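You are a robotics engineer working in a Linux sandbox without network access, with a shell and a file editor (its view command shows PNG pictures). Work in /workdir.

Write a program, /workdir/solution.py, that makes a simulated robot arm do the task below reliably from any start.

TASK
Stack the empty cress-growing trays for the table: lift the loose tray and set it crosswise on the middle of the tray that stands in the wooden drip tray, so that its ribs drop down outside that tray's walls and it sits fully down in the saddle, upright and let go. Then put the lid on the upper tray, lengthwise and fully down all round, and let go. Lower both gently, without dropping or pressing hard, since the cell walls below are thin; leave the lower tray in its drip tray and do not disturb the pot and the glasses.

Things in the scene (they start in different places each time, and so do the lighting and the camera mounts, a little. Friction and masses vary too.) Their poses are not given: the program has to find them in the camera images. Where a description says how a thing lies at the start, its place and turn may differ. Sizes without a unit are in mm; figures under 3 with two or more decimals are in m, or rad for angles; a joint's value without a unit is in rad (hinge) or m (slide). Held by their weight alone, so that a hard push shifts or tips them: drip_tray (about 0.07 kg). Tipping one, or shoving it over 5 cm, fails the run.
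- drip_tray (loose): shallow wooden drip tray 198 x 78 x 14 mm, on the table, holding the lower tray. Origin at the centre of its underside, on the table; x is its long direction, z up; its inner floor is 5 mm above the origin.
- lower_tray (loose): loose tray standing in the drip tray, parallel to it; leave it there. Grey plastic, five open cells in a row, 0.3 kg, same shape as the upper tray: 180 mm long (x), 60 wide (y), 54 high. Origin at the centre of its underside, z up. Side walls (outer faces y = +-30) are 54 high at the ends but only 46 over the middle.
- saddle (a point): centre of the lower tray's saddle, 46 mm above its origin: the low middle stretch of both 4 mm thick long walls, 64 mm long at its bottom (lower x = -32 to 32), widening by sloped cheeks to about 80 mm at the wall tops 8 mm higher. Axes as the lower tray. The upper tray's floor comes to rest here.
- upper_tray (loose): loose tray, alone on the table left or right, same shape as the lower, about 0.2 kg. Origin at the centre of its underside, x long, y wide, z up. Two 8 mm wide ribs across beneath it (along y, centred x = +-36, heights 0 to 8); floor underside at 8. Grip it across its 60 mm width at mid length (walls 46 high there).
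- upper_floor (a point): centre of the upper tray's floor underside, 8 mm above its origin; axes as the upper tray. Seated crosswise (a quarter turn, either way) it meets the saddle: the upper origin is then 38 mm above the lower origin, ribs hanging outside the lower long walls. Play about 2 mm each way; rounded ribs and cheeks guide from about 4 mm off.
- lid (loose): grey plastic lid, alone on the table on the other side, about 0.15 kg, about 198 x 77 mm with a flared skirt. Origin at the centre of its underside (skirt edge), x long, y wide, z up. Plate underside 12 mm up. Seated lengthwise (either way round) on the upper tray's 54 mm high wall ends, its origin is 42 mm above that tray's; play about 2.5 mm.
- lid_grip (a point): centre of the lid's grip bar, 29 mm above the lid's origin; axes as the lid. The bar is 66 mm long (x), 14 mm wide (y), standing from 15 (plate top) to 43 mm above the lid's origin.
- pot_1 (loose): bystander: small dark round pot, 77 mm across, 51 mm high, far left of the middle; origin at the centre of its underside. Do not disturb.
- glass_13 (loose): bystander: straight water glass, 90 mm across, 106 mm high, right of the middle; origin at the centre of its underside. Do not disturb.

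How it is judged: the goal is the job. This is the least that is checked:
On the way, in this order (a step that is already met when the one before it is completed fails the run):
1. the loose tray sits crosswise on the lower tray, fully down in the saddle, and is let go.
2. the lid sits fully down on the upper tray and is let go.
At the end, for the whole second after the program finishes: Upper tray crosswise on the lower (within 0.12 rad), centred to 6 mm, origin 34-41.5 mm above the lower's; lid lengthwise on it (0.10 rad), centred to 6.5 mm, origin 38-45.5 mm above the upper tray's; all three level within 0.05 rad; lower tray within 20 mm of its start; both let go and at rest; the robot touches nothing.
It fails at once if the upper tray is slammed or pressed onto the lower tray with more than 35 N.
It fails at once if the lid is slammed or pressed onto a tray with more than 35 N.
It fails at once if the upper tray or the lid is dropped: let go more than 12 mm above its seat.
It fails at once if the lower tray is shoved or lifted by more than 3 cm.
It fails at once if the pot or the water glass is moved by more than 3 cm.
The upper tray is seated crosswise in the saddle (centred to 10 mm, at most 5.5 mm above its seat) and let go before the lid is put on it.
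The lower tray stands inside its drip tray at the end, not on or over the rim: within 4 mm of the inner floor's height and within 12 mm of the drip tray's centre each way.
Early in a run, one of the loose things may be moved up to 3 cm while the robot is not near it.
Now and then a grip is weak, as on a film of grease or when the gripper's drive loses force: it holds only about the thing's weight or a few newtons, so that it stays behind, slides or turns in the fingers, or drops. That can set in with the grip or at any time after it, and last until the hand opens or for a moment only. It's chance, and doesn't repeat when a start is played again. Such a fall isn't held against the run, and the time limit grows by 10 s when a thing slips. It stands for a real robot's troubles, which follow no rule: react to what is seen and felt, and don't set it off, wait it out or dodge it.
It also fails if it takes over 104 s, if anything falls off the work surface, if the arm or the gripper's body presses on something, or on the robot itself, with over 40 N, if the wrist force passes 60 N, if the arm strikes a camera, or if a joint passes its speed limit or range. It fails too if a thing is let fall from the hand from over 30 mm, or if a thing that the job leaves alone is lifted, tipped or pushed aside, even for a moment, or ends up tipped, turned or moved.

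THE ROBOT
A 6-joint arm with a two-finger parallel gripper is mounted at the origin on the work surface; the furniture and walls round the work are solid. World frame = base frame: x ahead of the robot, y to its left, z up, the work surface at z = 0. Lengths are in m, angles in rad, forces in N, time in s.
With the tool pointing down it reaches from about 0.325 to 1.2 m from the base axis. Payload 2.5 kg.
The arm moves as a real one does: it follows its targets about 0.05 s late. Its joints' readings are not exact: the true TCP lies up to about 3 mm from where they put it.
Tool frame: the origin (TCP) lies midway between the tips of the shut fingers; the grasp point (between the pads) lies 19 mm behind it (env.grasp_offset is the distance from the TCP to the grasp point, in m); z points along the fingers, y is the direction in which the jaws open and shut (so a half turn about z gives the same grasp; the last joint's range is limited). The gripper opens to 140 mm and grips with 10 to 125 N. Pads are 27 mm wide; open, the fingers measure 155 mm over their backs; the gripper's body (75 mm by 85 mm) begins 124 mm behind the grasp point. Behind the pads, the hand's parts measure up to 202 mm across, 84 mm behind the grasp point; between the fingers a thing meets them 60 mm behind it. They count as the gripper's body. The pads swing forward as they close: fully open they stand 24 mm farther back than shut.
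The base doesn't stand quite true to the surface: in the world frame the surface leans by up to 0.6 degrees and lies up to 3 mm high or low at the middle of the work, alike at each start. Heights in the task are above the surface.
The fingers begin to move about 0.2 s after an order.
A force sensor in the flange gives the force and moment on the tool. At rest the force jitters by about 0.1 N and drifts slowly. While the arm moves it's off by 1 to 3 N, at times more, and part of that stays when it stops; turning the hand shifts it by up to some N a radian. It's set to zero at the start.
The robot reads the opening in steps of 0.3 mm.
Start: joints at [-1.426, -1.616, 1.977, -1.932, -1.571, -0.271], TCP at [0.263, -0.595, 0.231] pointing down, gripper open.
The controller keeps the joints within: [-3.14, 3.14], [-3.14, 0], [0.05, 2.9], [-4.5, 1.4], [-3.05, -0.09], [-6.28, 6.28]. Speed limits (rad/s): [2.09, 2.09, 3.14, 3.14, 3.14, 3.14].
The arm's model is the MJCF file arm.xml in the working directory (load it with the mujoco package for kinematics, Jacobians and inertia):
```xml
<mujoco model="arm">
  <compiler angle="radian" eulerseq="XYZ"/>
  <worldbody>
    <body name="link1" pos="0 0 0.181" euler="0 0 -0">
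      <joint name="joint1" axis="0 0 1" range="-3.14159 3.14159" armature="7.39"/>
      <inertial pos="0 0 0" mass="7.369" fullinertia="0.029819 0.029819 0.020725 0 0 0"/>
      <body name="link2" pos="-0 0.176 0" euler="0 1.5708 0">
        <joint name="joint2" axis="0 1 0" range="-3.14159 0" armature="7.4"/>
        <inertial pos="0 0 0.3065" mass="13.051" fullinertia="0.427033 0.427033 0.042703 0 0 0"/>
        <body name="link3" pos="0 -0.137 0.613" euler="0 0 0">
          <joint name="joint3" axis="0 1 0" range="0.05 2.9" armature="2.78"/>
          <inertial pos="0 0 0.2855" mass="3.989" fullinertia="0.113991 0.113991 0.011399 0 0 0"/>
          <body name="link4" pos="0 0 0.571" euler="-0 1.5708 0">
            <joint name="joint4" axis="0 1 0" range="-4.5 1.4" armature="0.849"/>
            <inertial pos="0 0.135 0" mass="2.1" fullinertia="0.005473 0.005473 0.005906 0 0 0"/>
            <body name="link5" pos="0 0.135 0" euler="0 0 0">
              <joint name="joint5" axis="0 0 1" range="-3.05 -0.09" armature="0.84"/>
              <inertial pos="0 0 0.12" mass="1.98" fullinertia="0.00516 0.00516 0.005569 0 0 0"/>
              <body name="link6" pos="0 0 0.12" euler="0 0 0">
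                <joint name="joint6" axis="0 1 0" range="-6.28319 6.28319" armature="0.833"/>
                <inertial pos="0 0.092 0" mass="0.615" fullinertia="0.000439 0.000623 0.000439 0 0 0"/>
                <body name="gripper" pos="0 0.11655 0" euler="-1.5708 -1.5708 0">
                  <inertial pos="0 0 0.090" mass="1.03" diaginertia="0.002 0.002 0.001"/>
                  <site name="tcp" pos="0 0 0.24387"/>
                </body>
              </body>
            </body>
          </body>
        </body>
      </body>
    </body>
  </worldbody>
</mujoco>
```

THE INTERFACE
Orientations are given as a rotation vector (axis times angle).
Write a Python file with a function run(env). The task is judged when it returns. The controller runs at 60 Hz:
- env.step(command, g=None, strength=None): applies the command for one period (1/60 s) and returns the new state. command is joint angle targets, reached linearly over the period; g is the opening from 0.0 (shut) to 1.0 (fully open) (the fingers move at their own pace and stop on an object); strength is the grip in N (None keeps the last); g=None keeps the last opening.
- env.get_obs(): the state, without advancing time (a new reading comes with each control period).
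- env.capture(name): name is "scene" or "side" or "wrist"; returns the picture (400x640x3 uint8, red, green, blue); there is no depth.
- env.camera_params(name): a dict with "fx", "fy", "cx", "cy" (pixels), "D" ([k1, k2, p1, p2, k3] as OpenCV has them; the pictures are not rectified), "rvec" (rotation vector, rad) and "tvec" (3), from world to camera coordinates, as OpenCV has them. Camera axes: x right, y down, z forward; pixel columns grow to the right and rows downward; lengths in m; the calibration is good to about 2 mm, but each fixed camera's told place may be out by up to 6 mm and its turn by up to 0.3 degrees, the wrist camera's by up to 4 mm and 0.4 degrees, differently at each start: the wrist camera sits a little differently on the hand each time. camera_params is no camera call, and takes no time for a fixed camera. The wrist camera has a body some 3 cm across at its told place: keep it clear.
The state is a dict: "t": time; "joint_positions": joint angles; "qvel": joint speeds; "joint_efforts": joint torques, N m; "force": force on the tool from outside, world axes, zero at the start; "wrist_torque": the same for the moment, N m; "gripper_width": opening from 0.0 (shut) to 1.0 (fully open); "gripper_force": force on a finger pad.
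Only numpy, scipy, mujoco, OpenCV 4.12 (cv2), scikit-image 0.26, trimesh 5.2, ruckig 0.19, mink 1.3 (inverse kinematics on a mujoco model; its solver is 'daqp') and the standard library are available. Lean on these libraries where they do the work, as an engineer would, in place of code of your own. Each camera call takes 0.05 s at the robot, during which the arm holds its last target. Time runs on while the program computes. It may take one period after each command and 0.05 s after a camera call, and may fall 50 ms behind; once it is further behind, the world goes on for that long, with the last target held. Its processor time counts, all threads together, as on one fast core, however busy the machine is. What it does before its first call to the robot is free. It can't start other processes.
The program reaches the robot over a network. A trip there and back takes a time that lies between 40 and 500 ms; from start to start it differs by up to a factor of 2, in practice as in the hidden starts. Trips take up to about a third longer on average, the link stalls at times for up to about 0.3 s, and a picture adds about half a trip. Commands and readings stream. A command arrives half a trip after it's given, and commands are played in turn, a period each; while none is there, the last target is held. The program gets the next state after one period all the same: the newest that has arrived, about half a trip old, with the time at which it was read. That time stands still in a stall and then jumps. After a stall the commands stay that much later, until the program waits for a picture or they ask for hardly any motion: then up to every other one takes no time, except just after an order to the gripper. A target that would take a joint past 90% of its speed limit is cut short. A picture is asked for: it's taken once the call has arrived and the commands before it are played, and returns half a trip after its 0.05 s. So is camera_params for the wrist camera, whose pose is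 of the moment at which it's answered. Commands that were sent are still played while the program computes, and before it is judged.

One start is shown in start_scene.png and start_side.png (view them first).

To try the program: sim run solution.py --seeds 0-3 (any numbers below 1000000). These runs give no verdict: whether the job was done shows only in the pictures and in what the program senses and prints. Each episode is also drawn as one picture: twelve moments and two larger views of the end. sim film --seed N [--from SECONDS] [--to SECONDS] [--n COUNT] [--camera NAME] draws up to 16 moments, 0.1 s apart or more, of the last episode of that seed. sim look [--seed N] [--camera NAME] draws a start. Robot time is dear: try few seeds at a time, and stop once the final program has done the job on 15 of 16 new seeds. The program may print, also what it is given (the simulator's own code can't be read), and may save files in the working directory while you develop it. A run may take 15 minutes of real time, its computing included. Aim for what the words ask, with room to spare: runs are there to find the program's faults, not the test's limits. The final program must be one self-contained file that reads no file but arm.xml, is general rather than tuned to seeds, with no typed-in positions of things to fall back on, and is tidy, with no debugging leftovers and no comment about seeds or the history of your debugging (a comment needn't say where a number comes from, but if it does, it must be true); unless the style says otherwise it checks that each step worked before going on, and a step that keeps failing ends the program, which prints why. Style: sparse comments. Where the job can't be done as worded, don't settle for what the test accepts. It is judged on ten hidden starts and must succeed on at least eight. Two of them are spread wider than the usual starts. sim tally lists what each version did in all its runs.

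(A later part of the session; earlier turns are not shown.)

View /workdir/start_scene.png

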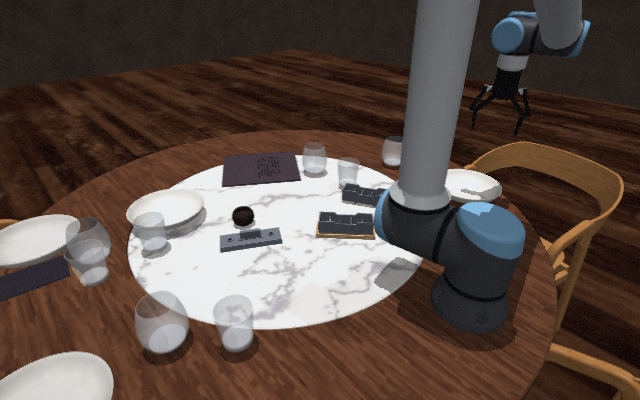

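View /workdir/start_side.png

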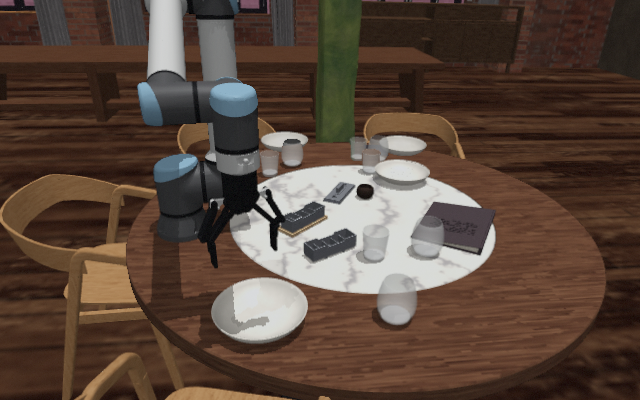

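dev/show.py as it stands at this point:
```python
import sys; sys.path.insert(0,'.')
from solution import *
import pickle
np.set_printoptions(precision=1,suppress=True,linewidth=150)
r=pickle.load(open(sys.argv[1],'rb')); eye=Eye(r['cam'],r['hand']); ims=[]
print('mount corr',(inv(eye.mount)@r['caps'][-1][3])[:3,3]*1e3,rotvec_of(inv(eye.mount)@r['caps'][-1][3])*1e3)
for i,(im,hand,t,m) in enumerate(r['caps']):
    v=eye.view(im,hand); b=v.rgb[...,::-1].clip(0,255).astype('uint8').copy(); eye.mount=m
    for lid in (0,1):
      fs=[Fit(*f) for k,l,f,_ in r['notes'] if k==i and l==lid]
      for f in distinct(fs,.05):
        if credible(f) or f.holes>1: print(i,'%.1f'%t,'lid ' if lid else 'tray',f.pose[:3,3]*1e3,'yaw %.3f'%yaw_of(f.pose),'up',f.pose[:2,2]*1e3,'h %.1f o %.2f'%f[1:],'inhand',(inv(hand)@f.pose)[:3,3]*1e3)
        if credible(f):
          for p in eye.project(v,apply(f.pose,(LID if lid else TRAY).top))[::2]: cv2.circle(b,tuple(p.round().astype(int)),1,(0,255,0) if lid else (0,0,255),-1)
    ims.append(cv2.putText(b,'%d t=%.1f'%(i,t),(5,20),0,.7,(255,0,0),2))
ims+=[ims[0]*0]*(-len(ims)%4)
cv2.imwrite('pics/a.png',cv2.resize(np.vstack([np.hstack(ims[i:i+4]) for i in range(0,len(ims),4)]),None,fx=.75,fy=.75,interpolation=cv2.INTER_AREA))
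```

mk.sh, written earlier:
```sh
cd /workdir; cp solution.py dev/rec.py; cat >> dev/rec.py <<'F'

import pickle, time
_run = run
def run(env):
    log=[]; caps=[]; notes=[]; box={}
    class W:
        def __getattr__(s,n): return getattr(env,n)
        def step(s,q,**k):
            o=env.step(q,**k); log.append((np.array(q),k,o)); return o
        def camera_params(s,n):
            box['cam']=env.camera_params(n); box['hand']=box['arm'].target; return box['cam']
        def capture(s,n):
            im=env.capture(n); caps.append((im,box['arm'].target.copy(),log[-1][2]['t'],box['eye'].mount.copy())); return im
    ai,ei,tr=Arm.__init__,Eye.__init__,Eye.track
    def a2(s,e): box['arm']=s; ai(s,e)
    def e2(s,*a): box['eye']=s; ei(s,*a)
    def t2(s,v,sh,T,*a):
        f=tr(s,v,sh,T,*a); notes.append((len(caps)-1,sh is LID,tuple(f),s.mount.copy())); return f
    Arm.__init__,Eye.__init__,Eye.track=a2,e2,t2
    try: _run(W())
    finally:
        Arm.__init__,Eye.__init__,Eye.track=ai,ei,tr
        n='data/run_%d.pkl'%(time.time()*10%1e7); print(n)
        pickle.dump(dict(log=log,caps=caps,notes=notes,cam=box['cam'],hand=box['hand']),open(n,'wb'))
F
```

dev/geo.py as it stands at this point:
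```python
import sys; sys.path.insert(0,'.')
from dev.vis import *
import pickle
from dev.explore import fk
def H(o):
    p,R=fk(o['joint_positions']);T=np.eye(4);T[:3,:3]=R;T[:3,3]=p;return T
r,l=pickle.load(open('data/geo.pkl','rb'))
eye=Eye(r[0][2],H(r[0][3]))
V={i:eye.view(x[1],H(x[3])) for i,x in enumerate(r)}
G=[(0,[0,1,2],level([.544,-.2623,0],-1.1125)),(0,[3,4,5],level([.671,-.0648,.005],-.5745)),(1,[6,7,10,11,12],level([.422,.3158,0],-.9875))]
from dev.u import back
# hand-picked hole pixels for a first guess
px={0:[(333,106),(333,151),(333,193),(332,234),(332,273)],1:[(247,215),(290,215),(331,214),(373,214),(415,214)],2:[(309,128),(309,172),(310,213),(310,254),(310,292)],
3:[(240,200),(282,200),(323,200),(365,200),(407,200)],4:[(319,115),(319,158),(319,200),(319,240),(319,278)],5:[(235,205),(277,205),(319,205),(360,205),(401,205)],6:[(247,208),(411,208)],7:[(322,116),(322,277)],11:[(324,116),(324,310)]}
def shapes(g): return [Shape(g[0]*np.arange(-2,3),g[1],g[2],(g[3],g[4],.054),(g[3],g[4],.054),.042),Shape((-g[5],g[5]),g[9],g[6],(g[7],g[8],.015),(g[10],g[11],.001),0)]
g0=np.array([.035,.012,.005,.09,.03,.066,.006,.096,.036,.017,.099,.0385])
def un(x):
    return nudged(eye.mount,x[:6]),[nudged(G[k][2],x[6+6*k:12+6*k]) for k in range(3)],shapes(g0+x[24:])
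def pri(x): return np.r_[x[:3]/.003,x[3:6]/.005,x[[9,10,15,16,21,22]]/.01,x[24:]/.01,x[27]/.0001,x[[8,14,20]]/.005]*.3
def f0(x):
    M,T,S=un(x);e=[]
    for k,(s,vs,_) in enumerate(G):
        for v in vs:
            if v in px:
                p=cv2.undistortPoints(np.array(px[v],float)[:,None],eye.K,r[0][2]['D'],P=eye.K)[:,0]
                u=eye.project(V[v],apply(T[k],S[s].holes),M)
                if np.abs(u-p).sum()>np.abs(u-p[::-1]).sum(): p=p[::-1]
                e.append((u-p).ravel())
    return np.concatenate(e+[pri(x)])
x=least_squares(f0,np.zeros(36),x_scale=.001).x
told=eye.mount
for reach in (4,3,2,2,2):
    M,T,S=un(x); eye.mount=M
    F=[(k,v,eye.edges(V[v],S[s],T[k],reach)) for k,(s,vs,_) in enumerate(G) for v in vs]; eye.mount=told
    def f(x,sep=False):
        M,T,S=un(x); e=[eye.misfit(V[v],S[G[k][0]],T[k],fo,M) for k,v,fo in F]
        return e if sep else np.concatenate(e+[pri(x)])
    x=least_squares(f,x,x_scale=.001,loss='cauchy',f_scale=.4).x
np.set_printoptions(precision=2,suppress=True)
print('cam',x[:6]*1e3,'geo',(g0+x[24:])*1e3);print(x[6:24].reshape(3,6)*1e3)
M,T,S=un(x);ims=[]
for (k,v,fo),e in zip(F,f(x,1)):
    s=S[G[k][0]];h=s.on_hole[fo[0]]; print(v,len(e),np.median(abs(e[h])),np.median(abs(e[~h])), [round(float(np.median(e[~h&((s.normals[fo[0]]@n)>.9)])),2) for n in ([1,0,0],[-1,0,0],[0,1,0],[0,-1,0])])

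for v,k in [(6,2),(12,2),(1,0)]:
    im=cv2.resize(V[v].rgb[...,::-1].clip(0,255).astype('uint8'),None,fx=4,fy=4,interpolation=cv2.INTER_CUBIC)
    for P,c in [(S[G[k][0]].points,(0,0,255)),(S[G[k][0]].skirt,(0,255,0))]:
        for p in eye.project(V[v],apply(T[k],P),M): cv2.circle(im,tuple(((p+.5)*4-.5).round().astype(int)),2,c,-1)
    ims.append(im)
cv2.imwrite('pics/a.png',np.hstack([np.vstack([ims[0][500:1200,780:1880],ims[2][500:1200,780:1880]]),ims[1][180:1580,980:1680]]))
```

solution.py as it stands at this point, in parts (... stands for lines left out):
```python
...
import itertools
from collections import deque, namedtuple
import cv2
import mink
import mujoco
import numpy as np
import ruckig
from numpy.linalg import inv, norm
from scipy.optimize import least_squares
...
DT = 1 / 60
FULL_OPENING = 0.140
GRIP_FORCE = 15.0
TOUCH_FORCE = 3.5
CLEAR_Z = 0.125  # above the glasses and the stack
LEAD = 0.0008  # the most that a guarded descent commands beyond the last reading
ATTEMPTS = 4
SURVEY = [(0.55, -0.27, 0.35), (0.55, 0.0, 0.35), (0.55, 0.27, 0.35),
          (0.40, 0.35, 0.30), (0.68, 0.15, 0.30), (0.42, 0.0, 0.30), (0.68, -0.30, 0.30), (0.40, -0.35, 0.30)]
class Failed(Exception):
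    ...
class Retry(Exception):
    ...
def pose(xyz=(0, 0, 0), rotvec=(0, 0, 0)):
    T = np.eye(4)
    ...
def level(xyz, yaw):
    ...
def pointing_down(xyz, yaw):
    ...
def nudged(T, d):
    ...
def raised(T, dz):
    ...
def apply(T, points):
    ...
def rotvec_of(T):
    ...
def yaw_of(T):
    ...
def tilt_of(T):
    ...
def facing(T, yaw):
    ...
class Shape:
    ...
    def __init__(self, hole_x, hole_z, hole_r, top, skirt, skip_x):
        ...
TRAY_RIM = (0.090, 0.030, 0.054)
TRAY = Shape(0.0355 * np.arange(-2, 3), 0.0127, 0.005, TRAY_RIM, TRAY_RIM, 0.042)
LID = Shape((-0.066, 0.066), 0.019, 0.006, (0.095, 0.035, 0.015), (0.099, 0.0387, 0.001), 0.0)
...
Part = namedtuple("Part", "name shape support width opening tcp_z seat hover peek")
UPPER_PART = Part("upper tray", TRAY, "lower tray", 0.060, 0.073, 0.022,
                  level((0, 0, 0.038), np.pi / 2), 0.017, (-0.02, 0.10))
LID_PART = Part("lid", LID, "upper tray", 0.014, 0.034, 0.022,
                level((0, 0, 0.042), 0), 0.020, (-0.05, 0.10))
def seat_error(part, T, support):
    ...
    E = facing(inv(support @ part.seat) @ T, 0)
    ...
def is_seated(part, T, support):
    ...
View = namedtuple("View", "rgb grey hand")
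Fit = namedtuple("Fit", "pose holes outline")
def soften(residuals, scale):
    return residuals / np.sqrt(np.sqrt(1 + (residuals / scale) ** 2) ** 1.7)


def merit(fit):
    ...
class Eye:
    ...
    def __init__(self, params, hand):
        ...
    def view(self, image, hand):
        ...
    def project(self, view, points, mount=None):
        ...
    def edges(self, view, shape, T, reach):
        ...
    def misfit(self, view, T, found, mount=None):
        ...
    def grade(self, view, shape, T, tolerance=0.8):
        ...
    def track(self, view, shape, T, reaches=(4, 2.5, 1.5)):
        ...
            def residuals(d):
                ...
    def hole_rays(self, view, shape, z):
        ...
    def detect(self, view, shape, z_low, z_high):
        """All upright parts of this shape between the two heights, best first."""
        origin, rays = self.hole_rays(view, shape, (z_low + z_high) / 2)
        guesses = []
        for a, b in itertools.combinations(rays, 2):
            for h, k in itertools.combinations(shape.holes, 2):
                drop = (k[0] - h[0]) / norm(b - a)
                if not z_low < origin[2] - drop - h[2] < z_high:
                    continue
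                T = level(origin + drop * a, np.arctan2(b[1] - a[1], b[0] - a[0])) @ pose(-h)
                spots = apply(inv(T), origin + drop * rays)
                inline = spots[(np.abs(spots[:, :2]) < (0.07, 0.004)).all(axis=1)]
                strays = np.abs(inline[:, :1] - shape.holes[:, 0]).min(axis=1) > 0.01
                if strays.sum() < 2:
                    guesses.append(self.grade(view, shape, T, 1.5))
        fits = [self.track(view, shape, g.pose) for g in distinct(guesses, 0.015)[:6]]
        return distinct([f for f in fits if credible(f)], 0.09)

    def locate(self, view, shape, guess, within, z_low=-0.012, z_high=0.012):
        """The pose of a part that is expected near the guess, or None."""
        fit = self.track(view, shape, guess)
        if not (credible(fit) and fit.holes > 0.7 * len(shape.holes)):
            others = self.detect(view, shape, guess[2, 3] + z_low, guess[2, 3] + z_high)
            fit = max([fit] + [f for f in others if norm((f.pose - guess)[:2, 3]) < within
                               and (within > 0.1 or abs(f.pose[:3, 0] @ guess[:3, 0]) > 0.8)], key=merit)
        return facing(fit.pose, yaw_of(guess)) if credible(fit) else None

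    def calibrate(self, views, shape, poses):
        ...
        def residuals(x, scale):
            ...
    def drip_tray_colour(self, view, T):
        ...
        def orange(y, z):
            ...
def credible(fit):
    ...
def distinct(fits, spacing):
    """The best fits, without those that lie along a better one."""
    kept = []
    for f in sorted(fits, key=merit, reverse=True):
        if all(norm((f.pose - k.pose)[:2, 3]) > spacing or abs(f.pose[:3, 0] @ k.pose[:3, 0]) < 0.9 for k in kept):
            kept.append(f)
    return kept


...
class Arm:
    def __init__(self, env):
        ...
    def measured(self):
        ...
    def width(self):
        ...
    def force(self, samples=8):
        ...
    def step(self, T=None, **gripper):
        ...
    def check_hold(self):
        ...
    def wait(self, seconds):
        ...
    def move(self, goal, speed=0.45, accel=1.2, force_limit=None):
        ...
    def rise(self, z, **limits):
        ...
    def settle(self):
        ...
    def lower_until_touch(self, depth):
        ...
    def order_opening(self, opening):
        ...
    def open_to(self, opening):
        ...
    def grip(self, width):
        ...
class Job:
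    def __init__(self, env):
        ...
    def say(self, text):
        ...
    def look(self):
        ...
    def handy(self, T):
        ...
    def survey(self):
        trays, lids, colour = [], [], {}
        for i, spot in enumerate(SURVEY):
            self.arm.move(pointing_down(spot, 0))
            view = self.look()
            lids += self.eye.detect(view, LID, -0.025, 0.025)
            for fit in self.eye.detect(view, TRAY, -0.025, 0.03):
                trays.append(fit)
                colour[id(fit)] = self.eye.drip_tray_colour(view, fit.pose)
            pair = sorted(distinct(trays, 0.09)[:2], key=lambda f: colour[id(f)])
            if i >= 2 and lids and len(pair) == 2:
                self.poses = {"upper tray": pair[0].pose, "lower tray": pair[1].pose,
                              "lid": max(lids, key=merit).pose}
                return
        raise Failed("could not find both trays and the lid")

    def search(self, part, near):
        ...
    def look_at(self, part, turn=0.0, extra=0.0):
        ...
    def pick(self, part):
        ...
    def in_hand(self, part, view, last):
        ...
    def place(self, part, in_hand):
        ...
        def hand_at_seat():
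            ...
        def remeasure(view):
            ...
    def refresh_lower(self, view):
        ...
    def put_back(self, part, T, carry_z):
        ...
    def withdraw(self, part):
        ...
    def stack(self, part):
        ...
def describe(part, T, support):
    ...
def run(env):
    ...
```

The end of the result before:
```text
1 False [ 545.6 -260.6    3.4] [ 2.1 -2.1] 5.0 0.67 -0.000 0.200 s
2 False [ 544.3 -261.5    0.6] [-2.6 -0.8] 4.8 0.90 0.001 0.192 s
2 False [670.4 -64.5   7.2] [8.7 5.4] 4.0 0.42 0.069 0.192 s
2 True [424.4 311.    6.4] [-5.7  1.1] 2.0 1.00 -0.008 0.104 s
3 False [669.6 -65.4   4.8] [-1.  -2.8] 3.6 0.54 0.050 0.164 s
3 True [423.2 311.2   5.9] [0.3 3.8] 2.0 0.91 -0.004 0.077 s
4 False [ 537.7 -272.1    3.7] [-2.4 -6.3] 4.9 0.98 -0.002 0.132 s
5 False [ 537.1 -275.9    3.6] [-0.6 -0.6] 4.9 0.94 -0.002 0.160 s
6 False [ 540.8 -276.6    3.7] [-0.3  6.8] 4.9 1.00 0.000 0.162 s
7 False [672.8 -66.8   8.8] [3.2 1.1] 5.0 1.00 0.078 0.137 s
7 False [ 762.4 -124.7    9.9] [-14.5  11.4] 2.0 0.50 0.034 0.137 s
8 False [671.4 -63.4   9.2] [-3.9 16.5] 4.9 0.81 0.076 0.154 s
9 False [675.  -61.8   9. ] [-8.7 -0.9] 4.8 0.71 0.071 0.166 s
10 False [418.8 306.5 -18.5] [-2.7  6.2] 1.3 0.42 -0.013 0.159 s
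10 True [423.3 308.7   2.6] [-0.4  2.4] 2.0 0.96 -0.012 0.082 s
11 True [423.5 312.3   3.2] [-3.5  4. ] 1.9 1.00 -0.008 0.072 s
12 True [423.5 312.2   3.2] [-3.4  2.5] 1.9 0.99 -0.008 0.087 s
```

```bash
cd /workdir; python - <<'E'
s=open('solution.py').read()
s=s.replace("return residuals / np.sqrt(np.sqrt(1 + (residuals / scale) ** 2) ** 1.7)","return residuals / (1 + (residuals / scale) ** 2) ** 0.42")
s=s.replace("distinct([f for f in fits if credible(f)], 0.09)","distinct([f for f in fits if credible(f) and f.holes > 0.5 * len(shape.holes)], 0.16)")
s=s.replace("distinct(trays, 0.09)","distinct(trays, 0.16)")
s=s.replace('''        if all(norm((f.pose - k.pose)[:2, 3]) > spacing or abs(f.pose[:3, 0] @ k.pose[:3, 0]) < 0.9 for k in kept):
''','''        offsets = [inv(k.pose) @ f.pose for k in kept]
        if all(abs(E[0, 3]) > spacing or abs(E[1, 3]) > spacing / 3 or abs(E[0, 0]) < 0.9 for E in offsets):
''')
s=s.replace('''                               and (within > 0.1 or abs(f.pose[:3, 0] @ guess[:3, 0]) > 0.8)], key=merit)''','''                               and abs(f.pose[:3, 0] @ guess[:3, 0]) > 0.8], key=merit)''')
open('solution.py','w').write(s)
E
sh dev/mk.sh; sim run dev/rec.py --seeds 10; python dev/show.py $(ls -t data/run* | head -1)
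```

View /workdir/pics/a.png

```text
seed 10: ran (49.19 s, 1.02 s of it while the program computed)
  peaks (forces smoothed over 0.04 s; joint_speed as a share of its limit): {'wrist_N': 9.43, 'joint_speed': 0.47}
  printed:
     24.6 s  upper tray touched down: 0.1 mm aside, +0.3 mm high, turn 0.000, tilt 0.003
     27.1 s  upper tray seated and let go: 0.1 mm aside, +0.4 mm high, turn 0.000, tilt 0.000
     45.0 s  lid touched down: 0.1 mm aside, +0.4 mm high, turn 0.000, tilt 0.005
     47.7 s  lid seated and let go: 0.1 mm aside, +0.1 mm high, turn 0.000, tilt 0.006
     47.7 s  done
    data/run_2180347.pkl
seed 10 drawn, picture: /workdir/pics/film_3_10.png
1 run
mount corr [ 2.3 -2.3 -0.5] [0.7 1.6 0. ]
0 1.8 tray [692.8 -10.    5.9] yaw -0.578 up [-1.7 -0.7] h 4.9 o 0.67 inhand [ 142.8 -260.   344.1]
0 1.8 tray [632.8  25.1  13.4] yaw -0.571 up [ 12.  -11.7] h 2.8 o 0.27 inhand [  82.8 -295.1  336.6]
0 1.8 tray [752.6 -48.2   4.5] yaw 2.566 up [ 0.9 -9.2] h 2.9 o 0.17 inhand [ 202.6 -221.8  345.5]
0 1.8 lid  [ 441.9 -228.8    0.9] yaw 2.581 up [-2.8  6.8] h 2.0 o 1.00 inhand [-108.1  -41.2  349.1]
0 1.8 lid  [483.6 113.8  -9.3] yaw 3.096 up [-0.1  0.7] h 1.8 o 0.11 inhand [ -66.4 -383.8  359.3]
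0 1.8 lid  [ 561.8 -272.6   -5.7] yaw -0.133 up [-0.4 -0.1] h 1.3 o 0.08 inhand [ 11.8   2.6 355.7]
1 3.7 tray [499.  236.9  -0.1] yaw 1.230 up [-4.1 -1.8] h 5.0 o 0.88 inhand [ -51.  -236.9  350.1]
1 3.7 tray [691.3 -10.4   4.4] yaw -0.578 up [-9.8 -9.6] h 5.0 o 0.52 inhand [141.3  10.4 345.6]
1 3.7 lid  [ 559.8 -269.7  -10.9] yaw -0.010 up [-1.4 -1.6] h 1.3 o 0.13 inhand [  9.8 269.7 360.9]
1 3.7 lid  [444.2 156.3 -22.6] yaw -2.195 up [-1.4  0. ] h 1.1 o 0.18 inhand [-105.8 -156.3  372.6]
2 5.4 tray [497.5 236.1  -0.4] yaw -1.912 up [-2.9 -0.3] h 5.0 o 0.98 inhand [-52.5  33.9 350.4]
2 5.4 tray [689.8 -11.4   3.3] yaw 2.564 up [-5.3 -5. ] h 4.8 o 0.67 inhand [139.8 281.4 346.7]
2 5.4 lid  [481.4 121.9  -8.1] yaw 3.100 up [-1.3  0.5] h 1.4 o 0.12 inhand [-68.6 148.1 358.1]
2 5.4 lid  [464.6 184.3  18.1] yaw -2.209 up [0.4 1. ] h 1.2 o 0.17 inhand [-85.4  85.7 331.9]
3 7.0 tray [499.1 236.   -0.3] yaw 1.229 up [-3.6  0.1] h 5.0 o 1.00 inhand [  1.5  -0.5 195.3]
4 9.1 tray [497.  230.9  -0.2] yaw 1.230 up [0.  2.9] h 5.0 o 1.00 inhand [ -5.5  -0.3 125.2]
4 9.1 tray [473.  163.5  -0.7] yaw -1.915 up [ 8.6 14. ] h 3.0 o 0.35 inhand [-77.   -0.4 125.7]
4 9.1 tray [520.6 297.6  -2. ] yaw 1.231 up [6.3 1.5] h 3.2 o 0.21 inhand [ 65.3  -0.4 127. ]
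5 13.4 tray [500.7 232.2   9.8] yaw 1.230 up [-0.3  3.6] h 4.5 o 0.60 inhand [-0.1  0.2 21.9]
6 16.4 tray [598.2  27.7 125. ] yaw 0.993 up [1.4 4. ] h 4.4 o 0.56 inhand [-0.1  0.2 22. ]
6 16.4 tray [694.1 -14.1   5.2] yaw -0.579 up [-6.6  2.8] h 3.9 o 0.54 inhand [ 17.3 103.3 141.8]
6 16.4 tray [753.6 -53.    6.3] yaw -0.578 up [-13.1  14.2] h 3.1 o 0.27 inhand [ 17.2 174.3 140.7]
6 16.4 tray [634.4  25.9   8.2] yaw 2.557 up [2.2 0.4] h 2.3 o 0.31 inhand [ 18.1  31.5 138.8]
7 19.2 tray [693.9 -14.   60.3] yaw 0.992 up [-6.8  1.8] h 4.5 o 0.58 inhand [-0.1  0.2 21.9]
7 19.2 tray [694.1 -13.6   5.8] yaw -0.579 up [-4.7 -3.4] h 2.2 o 0.77 inhand [ 0.1 -0.2 76.4]
8 24.3 tray [693.9 -13.8  44.1] yaw 0.992 up [-4.1 -0.2] h 4.4 o 0.60 inhand [-0.2  0.2 22.1]
9 26.9 tray [693.7 -13.5  44.2] yaw 0.992 up [-1.8 -2.6] h 4.9 o 1.00 inhand [ 0.1 -0.3 89.9]
9 26.9 tray [693.8 -13.4   5.8] yaw -0.579 up [-1.8 -2.4] h 2.8 o 0.96 inhand [  0.2  -0.3 128.3]
10 28.9 lid  [ 430.5 -222.8    0.1] yaw -0.562 up [-2.6  1.7] h 1.9 o 0.95 inhand [-12.8   1.  124.9]
11 33.3 lid  [ 430.5 -222.9   10.1] yaw -0.559 up [-4.5  3.7] h 2.0 o 0.63 inhand [ 0.   0.1 22. ]
12 36.5 tray [693.8 -14.2  43.3] yaw 0.992 up [ 3.3 -1.1] h 4.9 o 0.98 inhand [ 49.5 100.4 103.7]
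12 36.5 lid  [582.7  -0.7 124.7] yaw 0.994 up [-0.8 -3.7] h 2.0 o 0.66 inhand [-0.   0.1 22.3]
13 38.6 lid  [694.  -14.2 105.3] yaw 0.992 up [ 2.4 -1.2] h 2.0 o 0.50 inhand [-0.   0.1 22.3]
14 44.8 lid  [694.1 -14.1  85.7] yaw 0.992 up [-0.6 -4. ] h 2.0 o 0.55 inhand [ 0.1  0.2 22.2]
15 47.4 lid  [694.  -14.1  85.5] yaw 0.991 up [-2.7  0.8] h 2.0 o 0.88 inhand [-0.  -0.  90.2]
```

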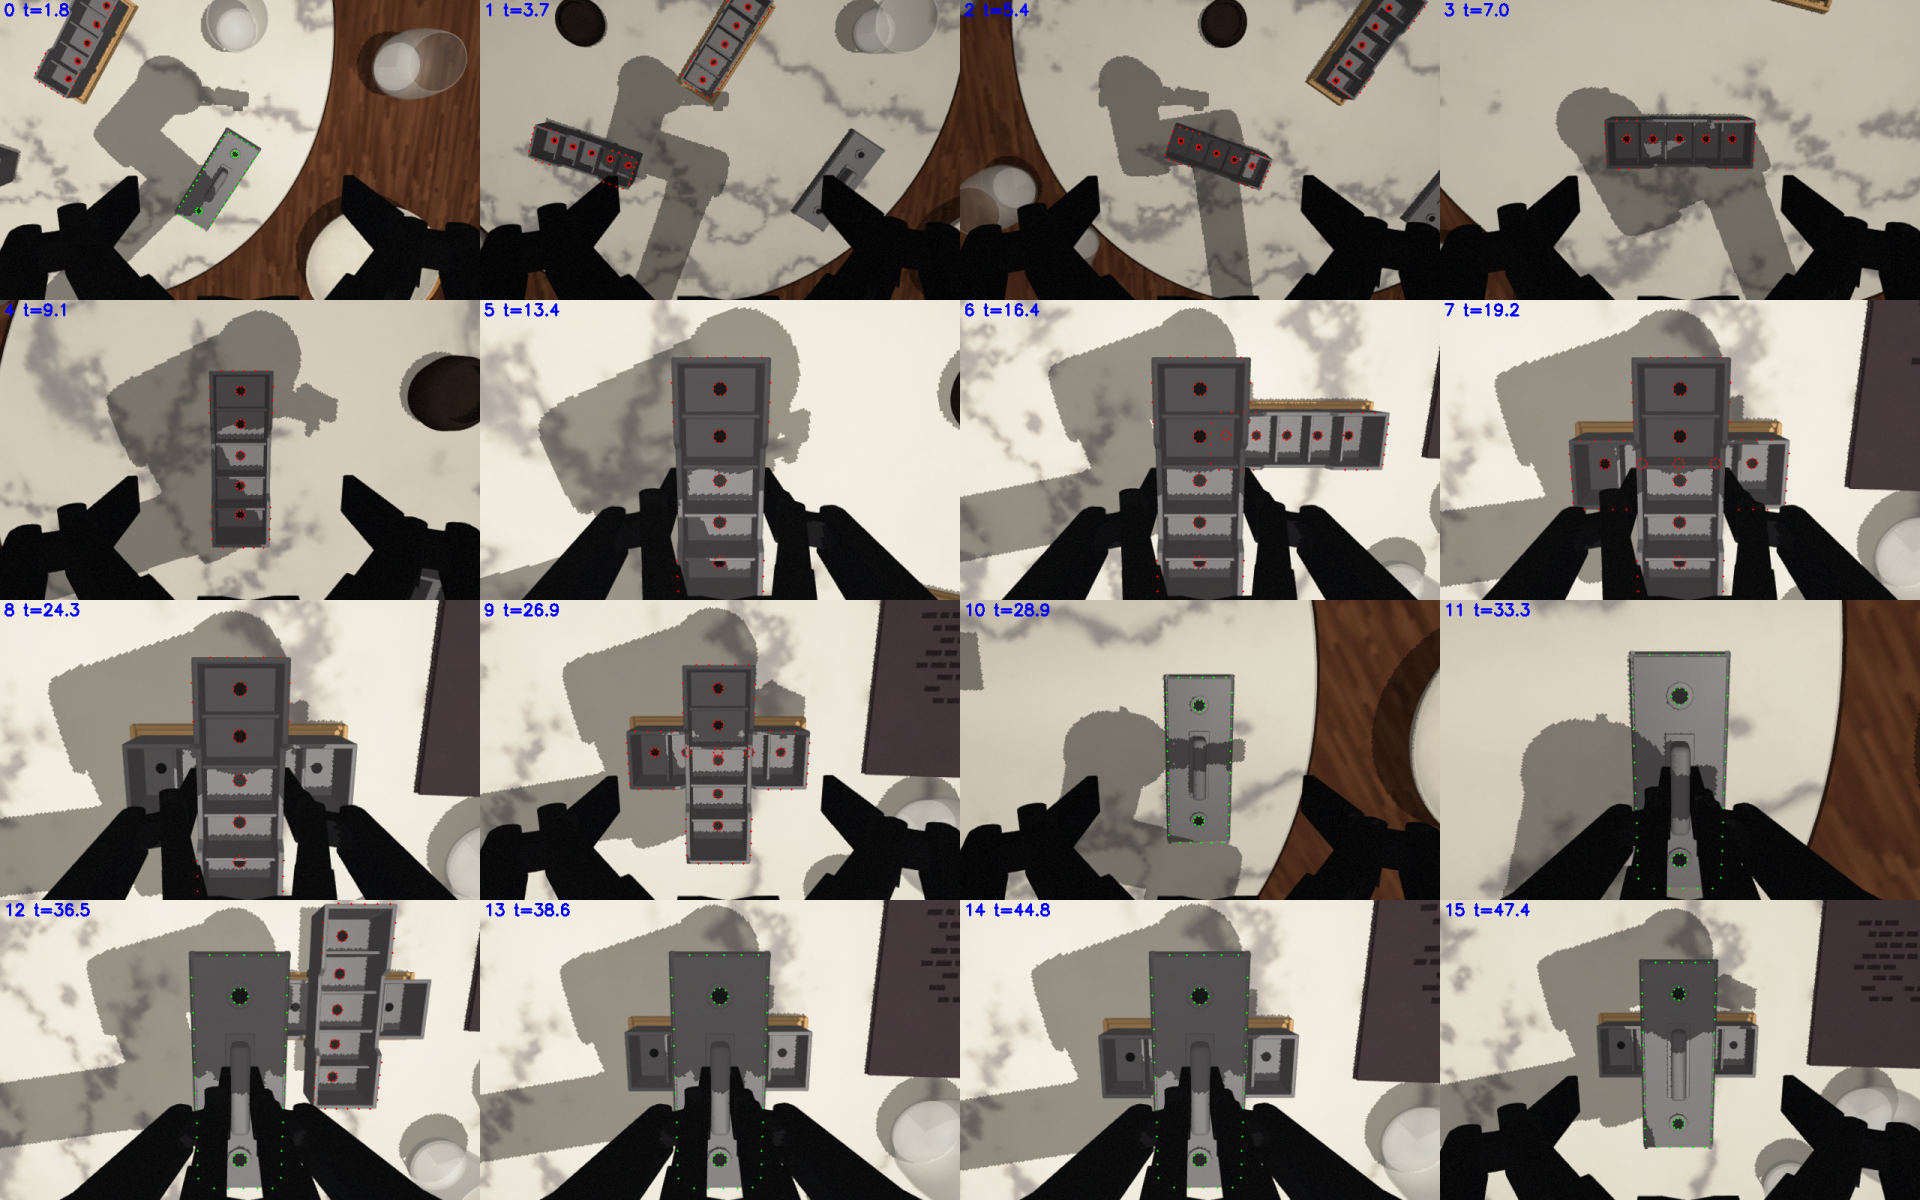

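```bash
cd /workdir; cat > dev/glass.py <<'E'
import sys; sys.path.insert(0,'.')
from solution import *
import pickle,glob,time
from dev.explore import fk
def H(o):
    p,R=fk(o['joint_positions']);T=np.eye(4);T[:3,:3]=R;T[:3,3]=p;return T
def rim_map(self,views,centre,half=0.2,cell=0.001,r0=0.044,z=.105):
    n=int(2*half/cell)+1; tot=0
    m=int(r0/cell)+3; yy,xx=np.mgrid[-m:m+1,-m:m+1]
    k=np.exp(-.5*((np.hypot(xx,yy)-r0/cell)/1.2)**2); k=k/k.sum()*np.exp(2j*np.arctan2(yy,xx))
    out=[]
    for v in views:
        cor=np.float32([(0,0),(n,0),(n,n),(0,n)])
        uv=self.project(v,np.c_[cor*cell-half+centre,np.full(4,z)])
        g=cv2.warpPerspective(v.grey,cv2.getPerspectiveTransform(cor,uv.astype(np.float32)),(n,n),flags=cv2.INTER_LINEAR|cv2.WARP_INVERSE_MAP,borderValue=0)
        G=(cv2.Sobel(g,-1,1,0)+1j*cv2.Sobel(g,-1,0,1))/8
        o=G**2/(abs(G)**2+1.0)
        out.append(cv2.filter2D(o.real.astype('f4'),-1,k.real)+cv2.filter2D(o.imag.astype('f4'),-1,k.imag))
    return out
if __name__=='__main__':
    r=pickle.load(open('data/geo.pkl','rb'))[0]; eye=Eye(r[0][2],H(r[0][3])); V=[eye.view(x[1],H(x[3])) for x in r[:6]]
    for vs in ([0,1],[1,2],[3,4]):
        t=time.time();ms=rim_map(eye,[V[i] for i in vs],np.array([.54,-.27]));print(time.time()-t)
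        for m in ms+[sum(ms)]:
            _,a,_,p=cv2.minMaxLoc(m); m=m.copy(); cv2.circle(m,p,15,0,-1); print(vs,round(a,2),np.array(p)*.001-.2+[.54,-.27],'next',m.max().round(2))
    r=pickle.load(open(glob.glob('data/run*')[0],'rb')); eye=Eye(r['cam'],r['hand'])
    for i in (0,1,3,4,7,10):
        v=eye.view(*r['caps'][i][:2]); c=v.hand[:2,3]+[.1,0]; m=rim_map(eye,[v],c,.3)[0]
        _,a,_,p=cv2.minMaxLoc(m); cv2.circle(m,p,15,0,-1); print(i,round(a,2),np.array(p)*.001-.3+c,'next',m.max().round(2))
E
python dev/glass.py
for s in $(seq 100 147); do sim look --seed $s --camera side >/dev/null; mv pics/look_$(ls pics | grep look_ | sed 's/look_//;s/.png//' | sort -n | tail -1).png data/side_$s.png; done; python -c "
import cv2,numpy as np
ims=[cv2.putText(cv2.resize(cv2.imread('data/side_%d.png'%s)[150:300,230:450],None,fx=1.35,fy=1.35),str(s),(5,20),0,.6,(0,0,255),2) for s in range(100,148)]
cv2.imwrite('pics/b.png',np.vstack([np.hstack(ims[i:i+6]) for i in range(0,48,6)]))
"
```

View /workdir/pics/b.png

```text
0.12878084182739258
[0, 1] 0.59 [ 0.658 -0.229] next 0.36
[0, 1] 0.5 [ 0.657 -0.234] next 0.41
[0, 1] 0.88 [ 0.658 -0.23 ] next 0.55
0.1216270923614502
[1, 2] 0.5 [ 0.657 -0.234] next 0.41
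[1, 2] 0.59 [ 0.662 -0.234] next 0.32
[1, 2] 0.95 [ 0.662 -0.234] next 0.6
0.1382002830505371
[3, 4] 0.34 [ 0.66  -0.193] next 0.33
[3, 4] 0.76 [ 0.653 -0.232] next 0.47
[3, 4] 0.72 [ 0.653 -0.232] next 0.56
0 0.75 [ 0.649 -0.51 ] next 0.55
1 0.37 [0.62  0.109] next 0.37
3 0.35 [0.55149773 0.30705911] next 0.33
4 0.34 [0.47311163 0.22398133] next 0.3
7 0.31 [ 0.77058288 -0.02485258] next 0.27
10 0.37 [ 0.48688545 -0.17375559] next 0.26
```

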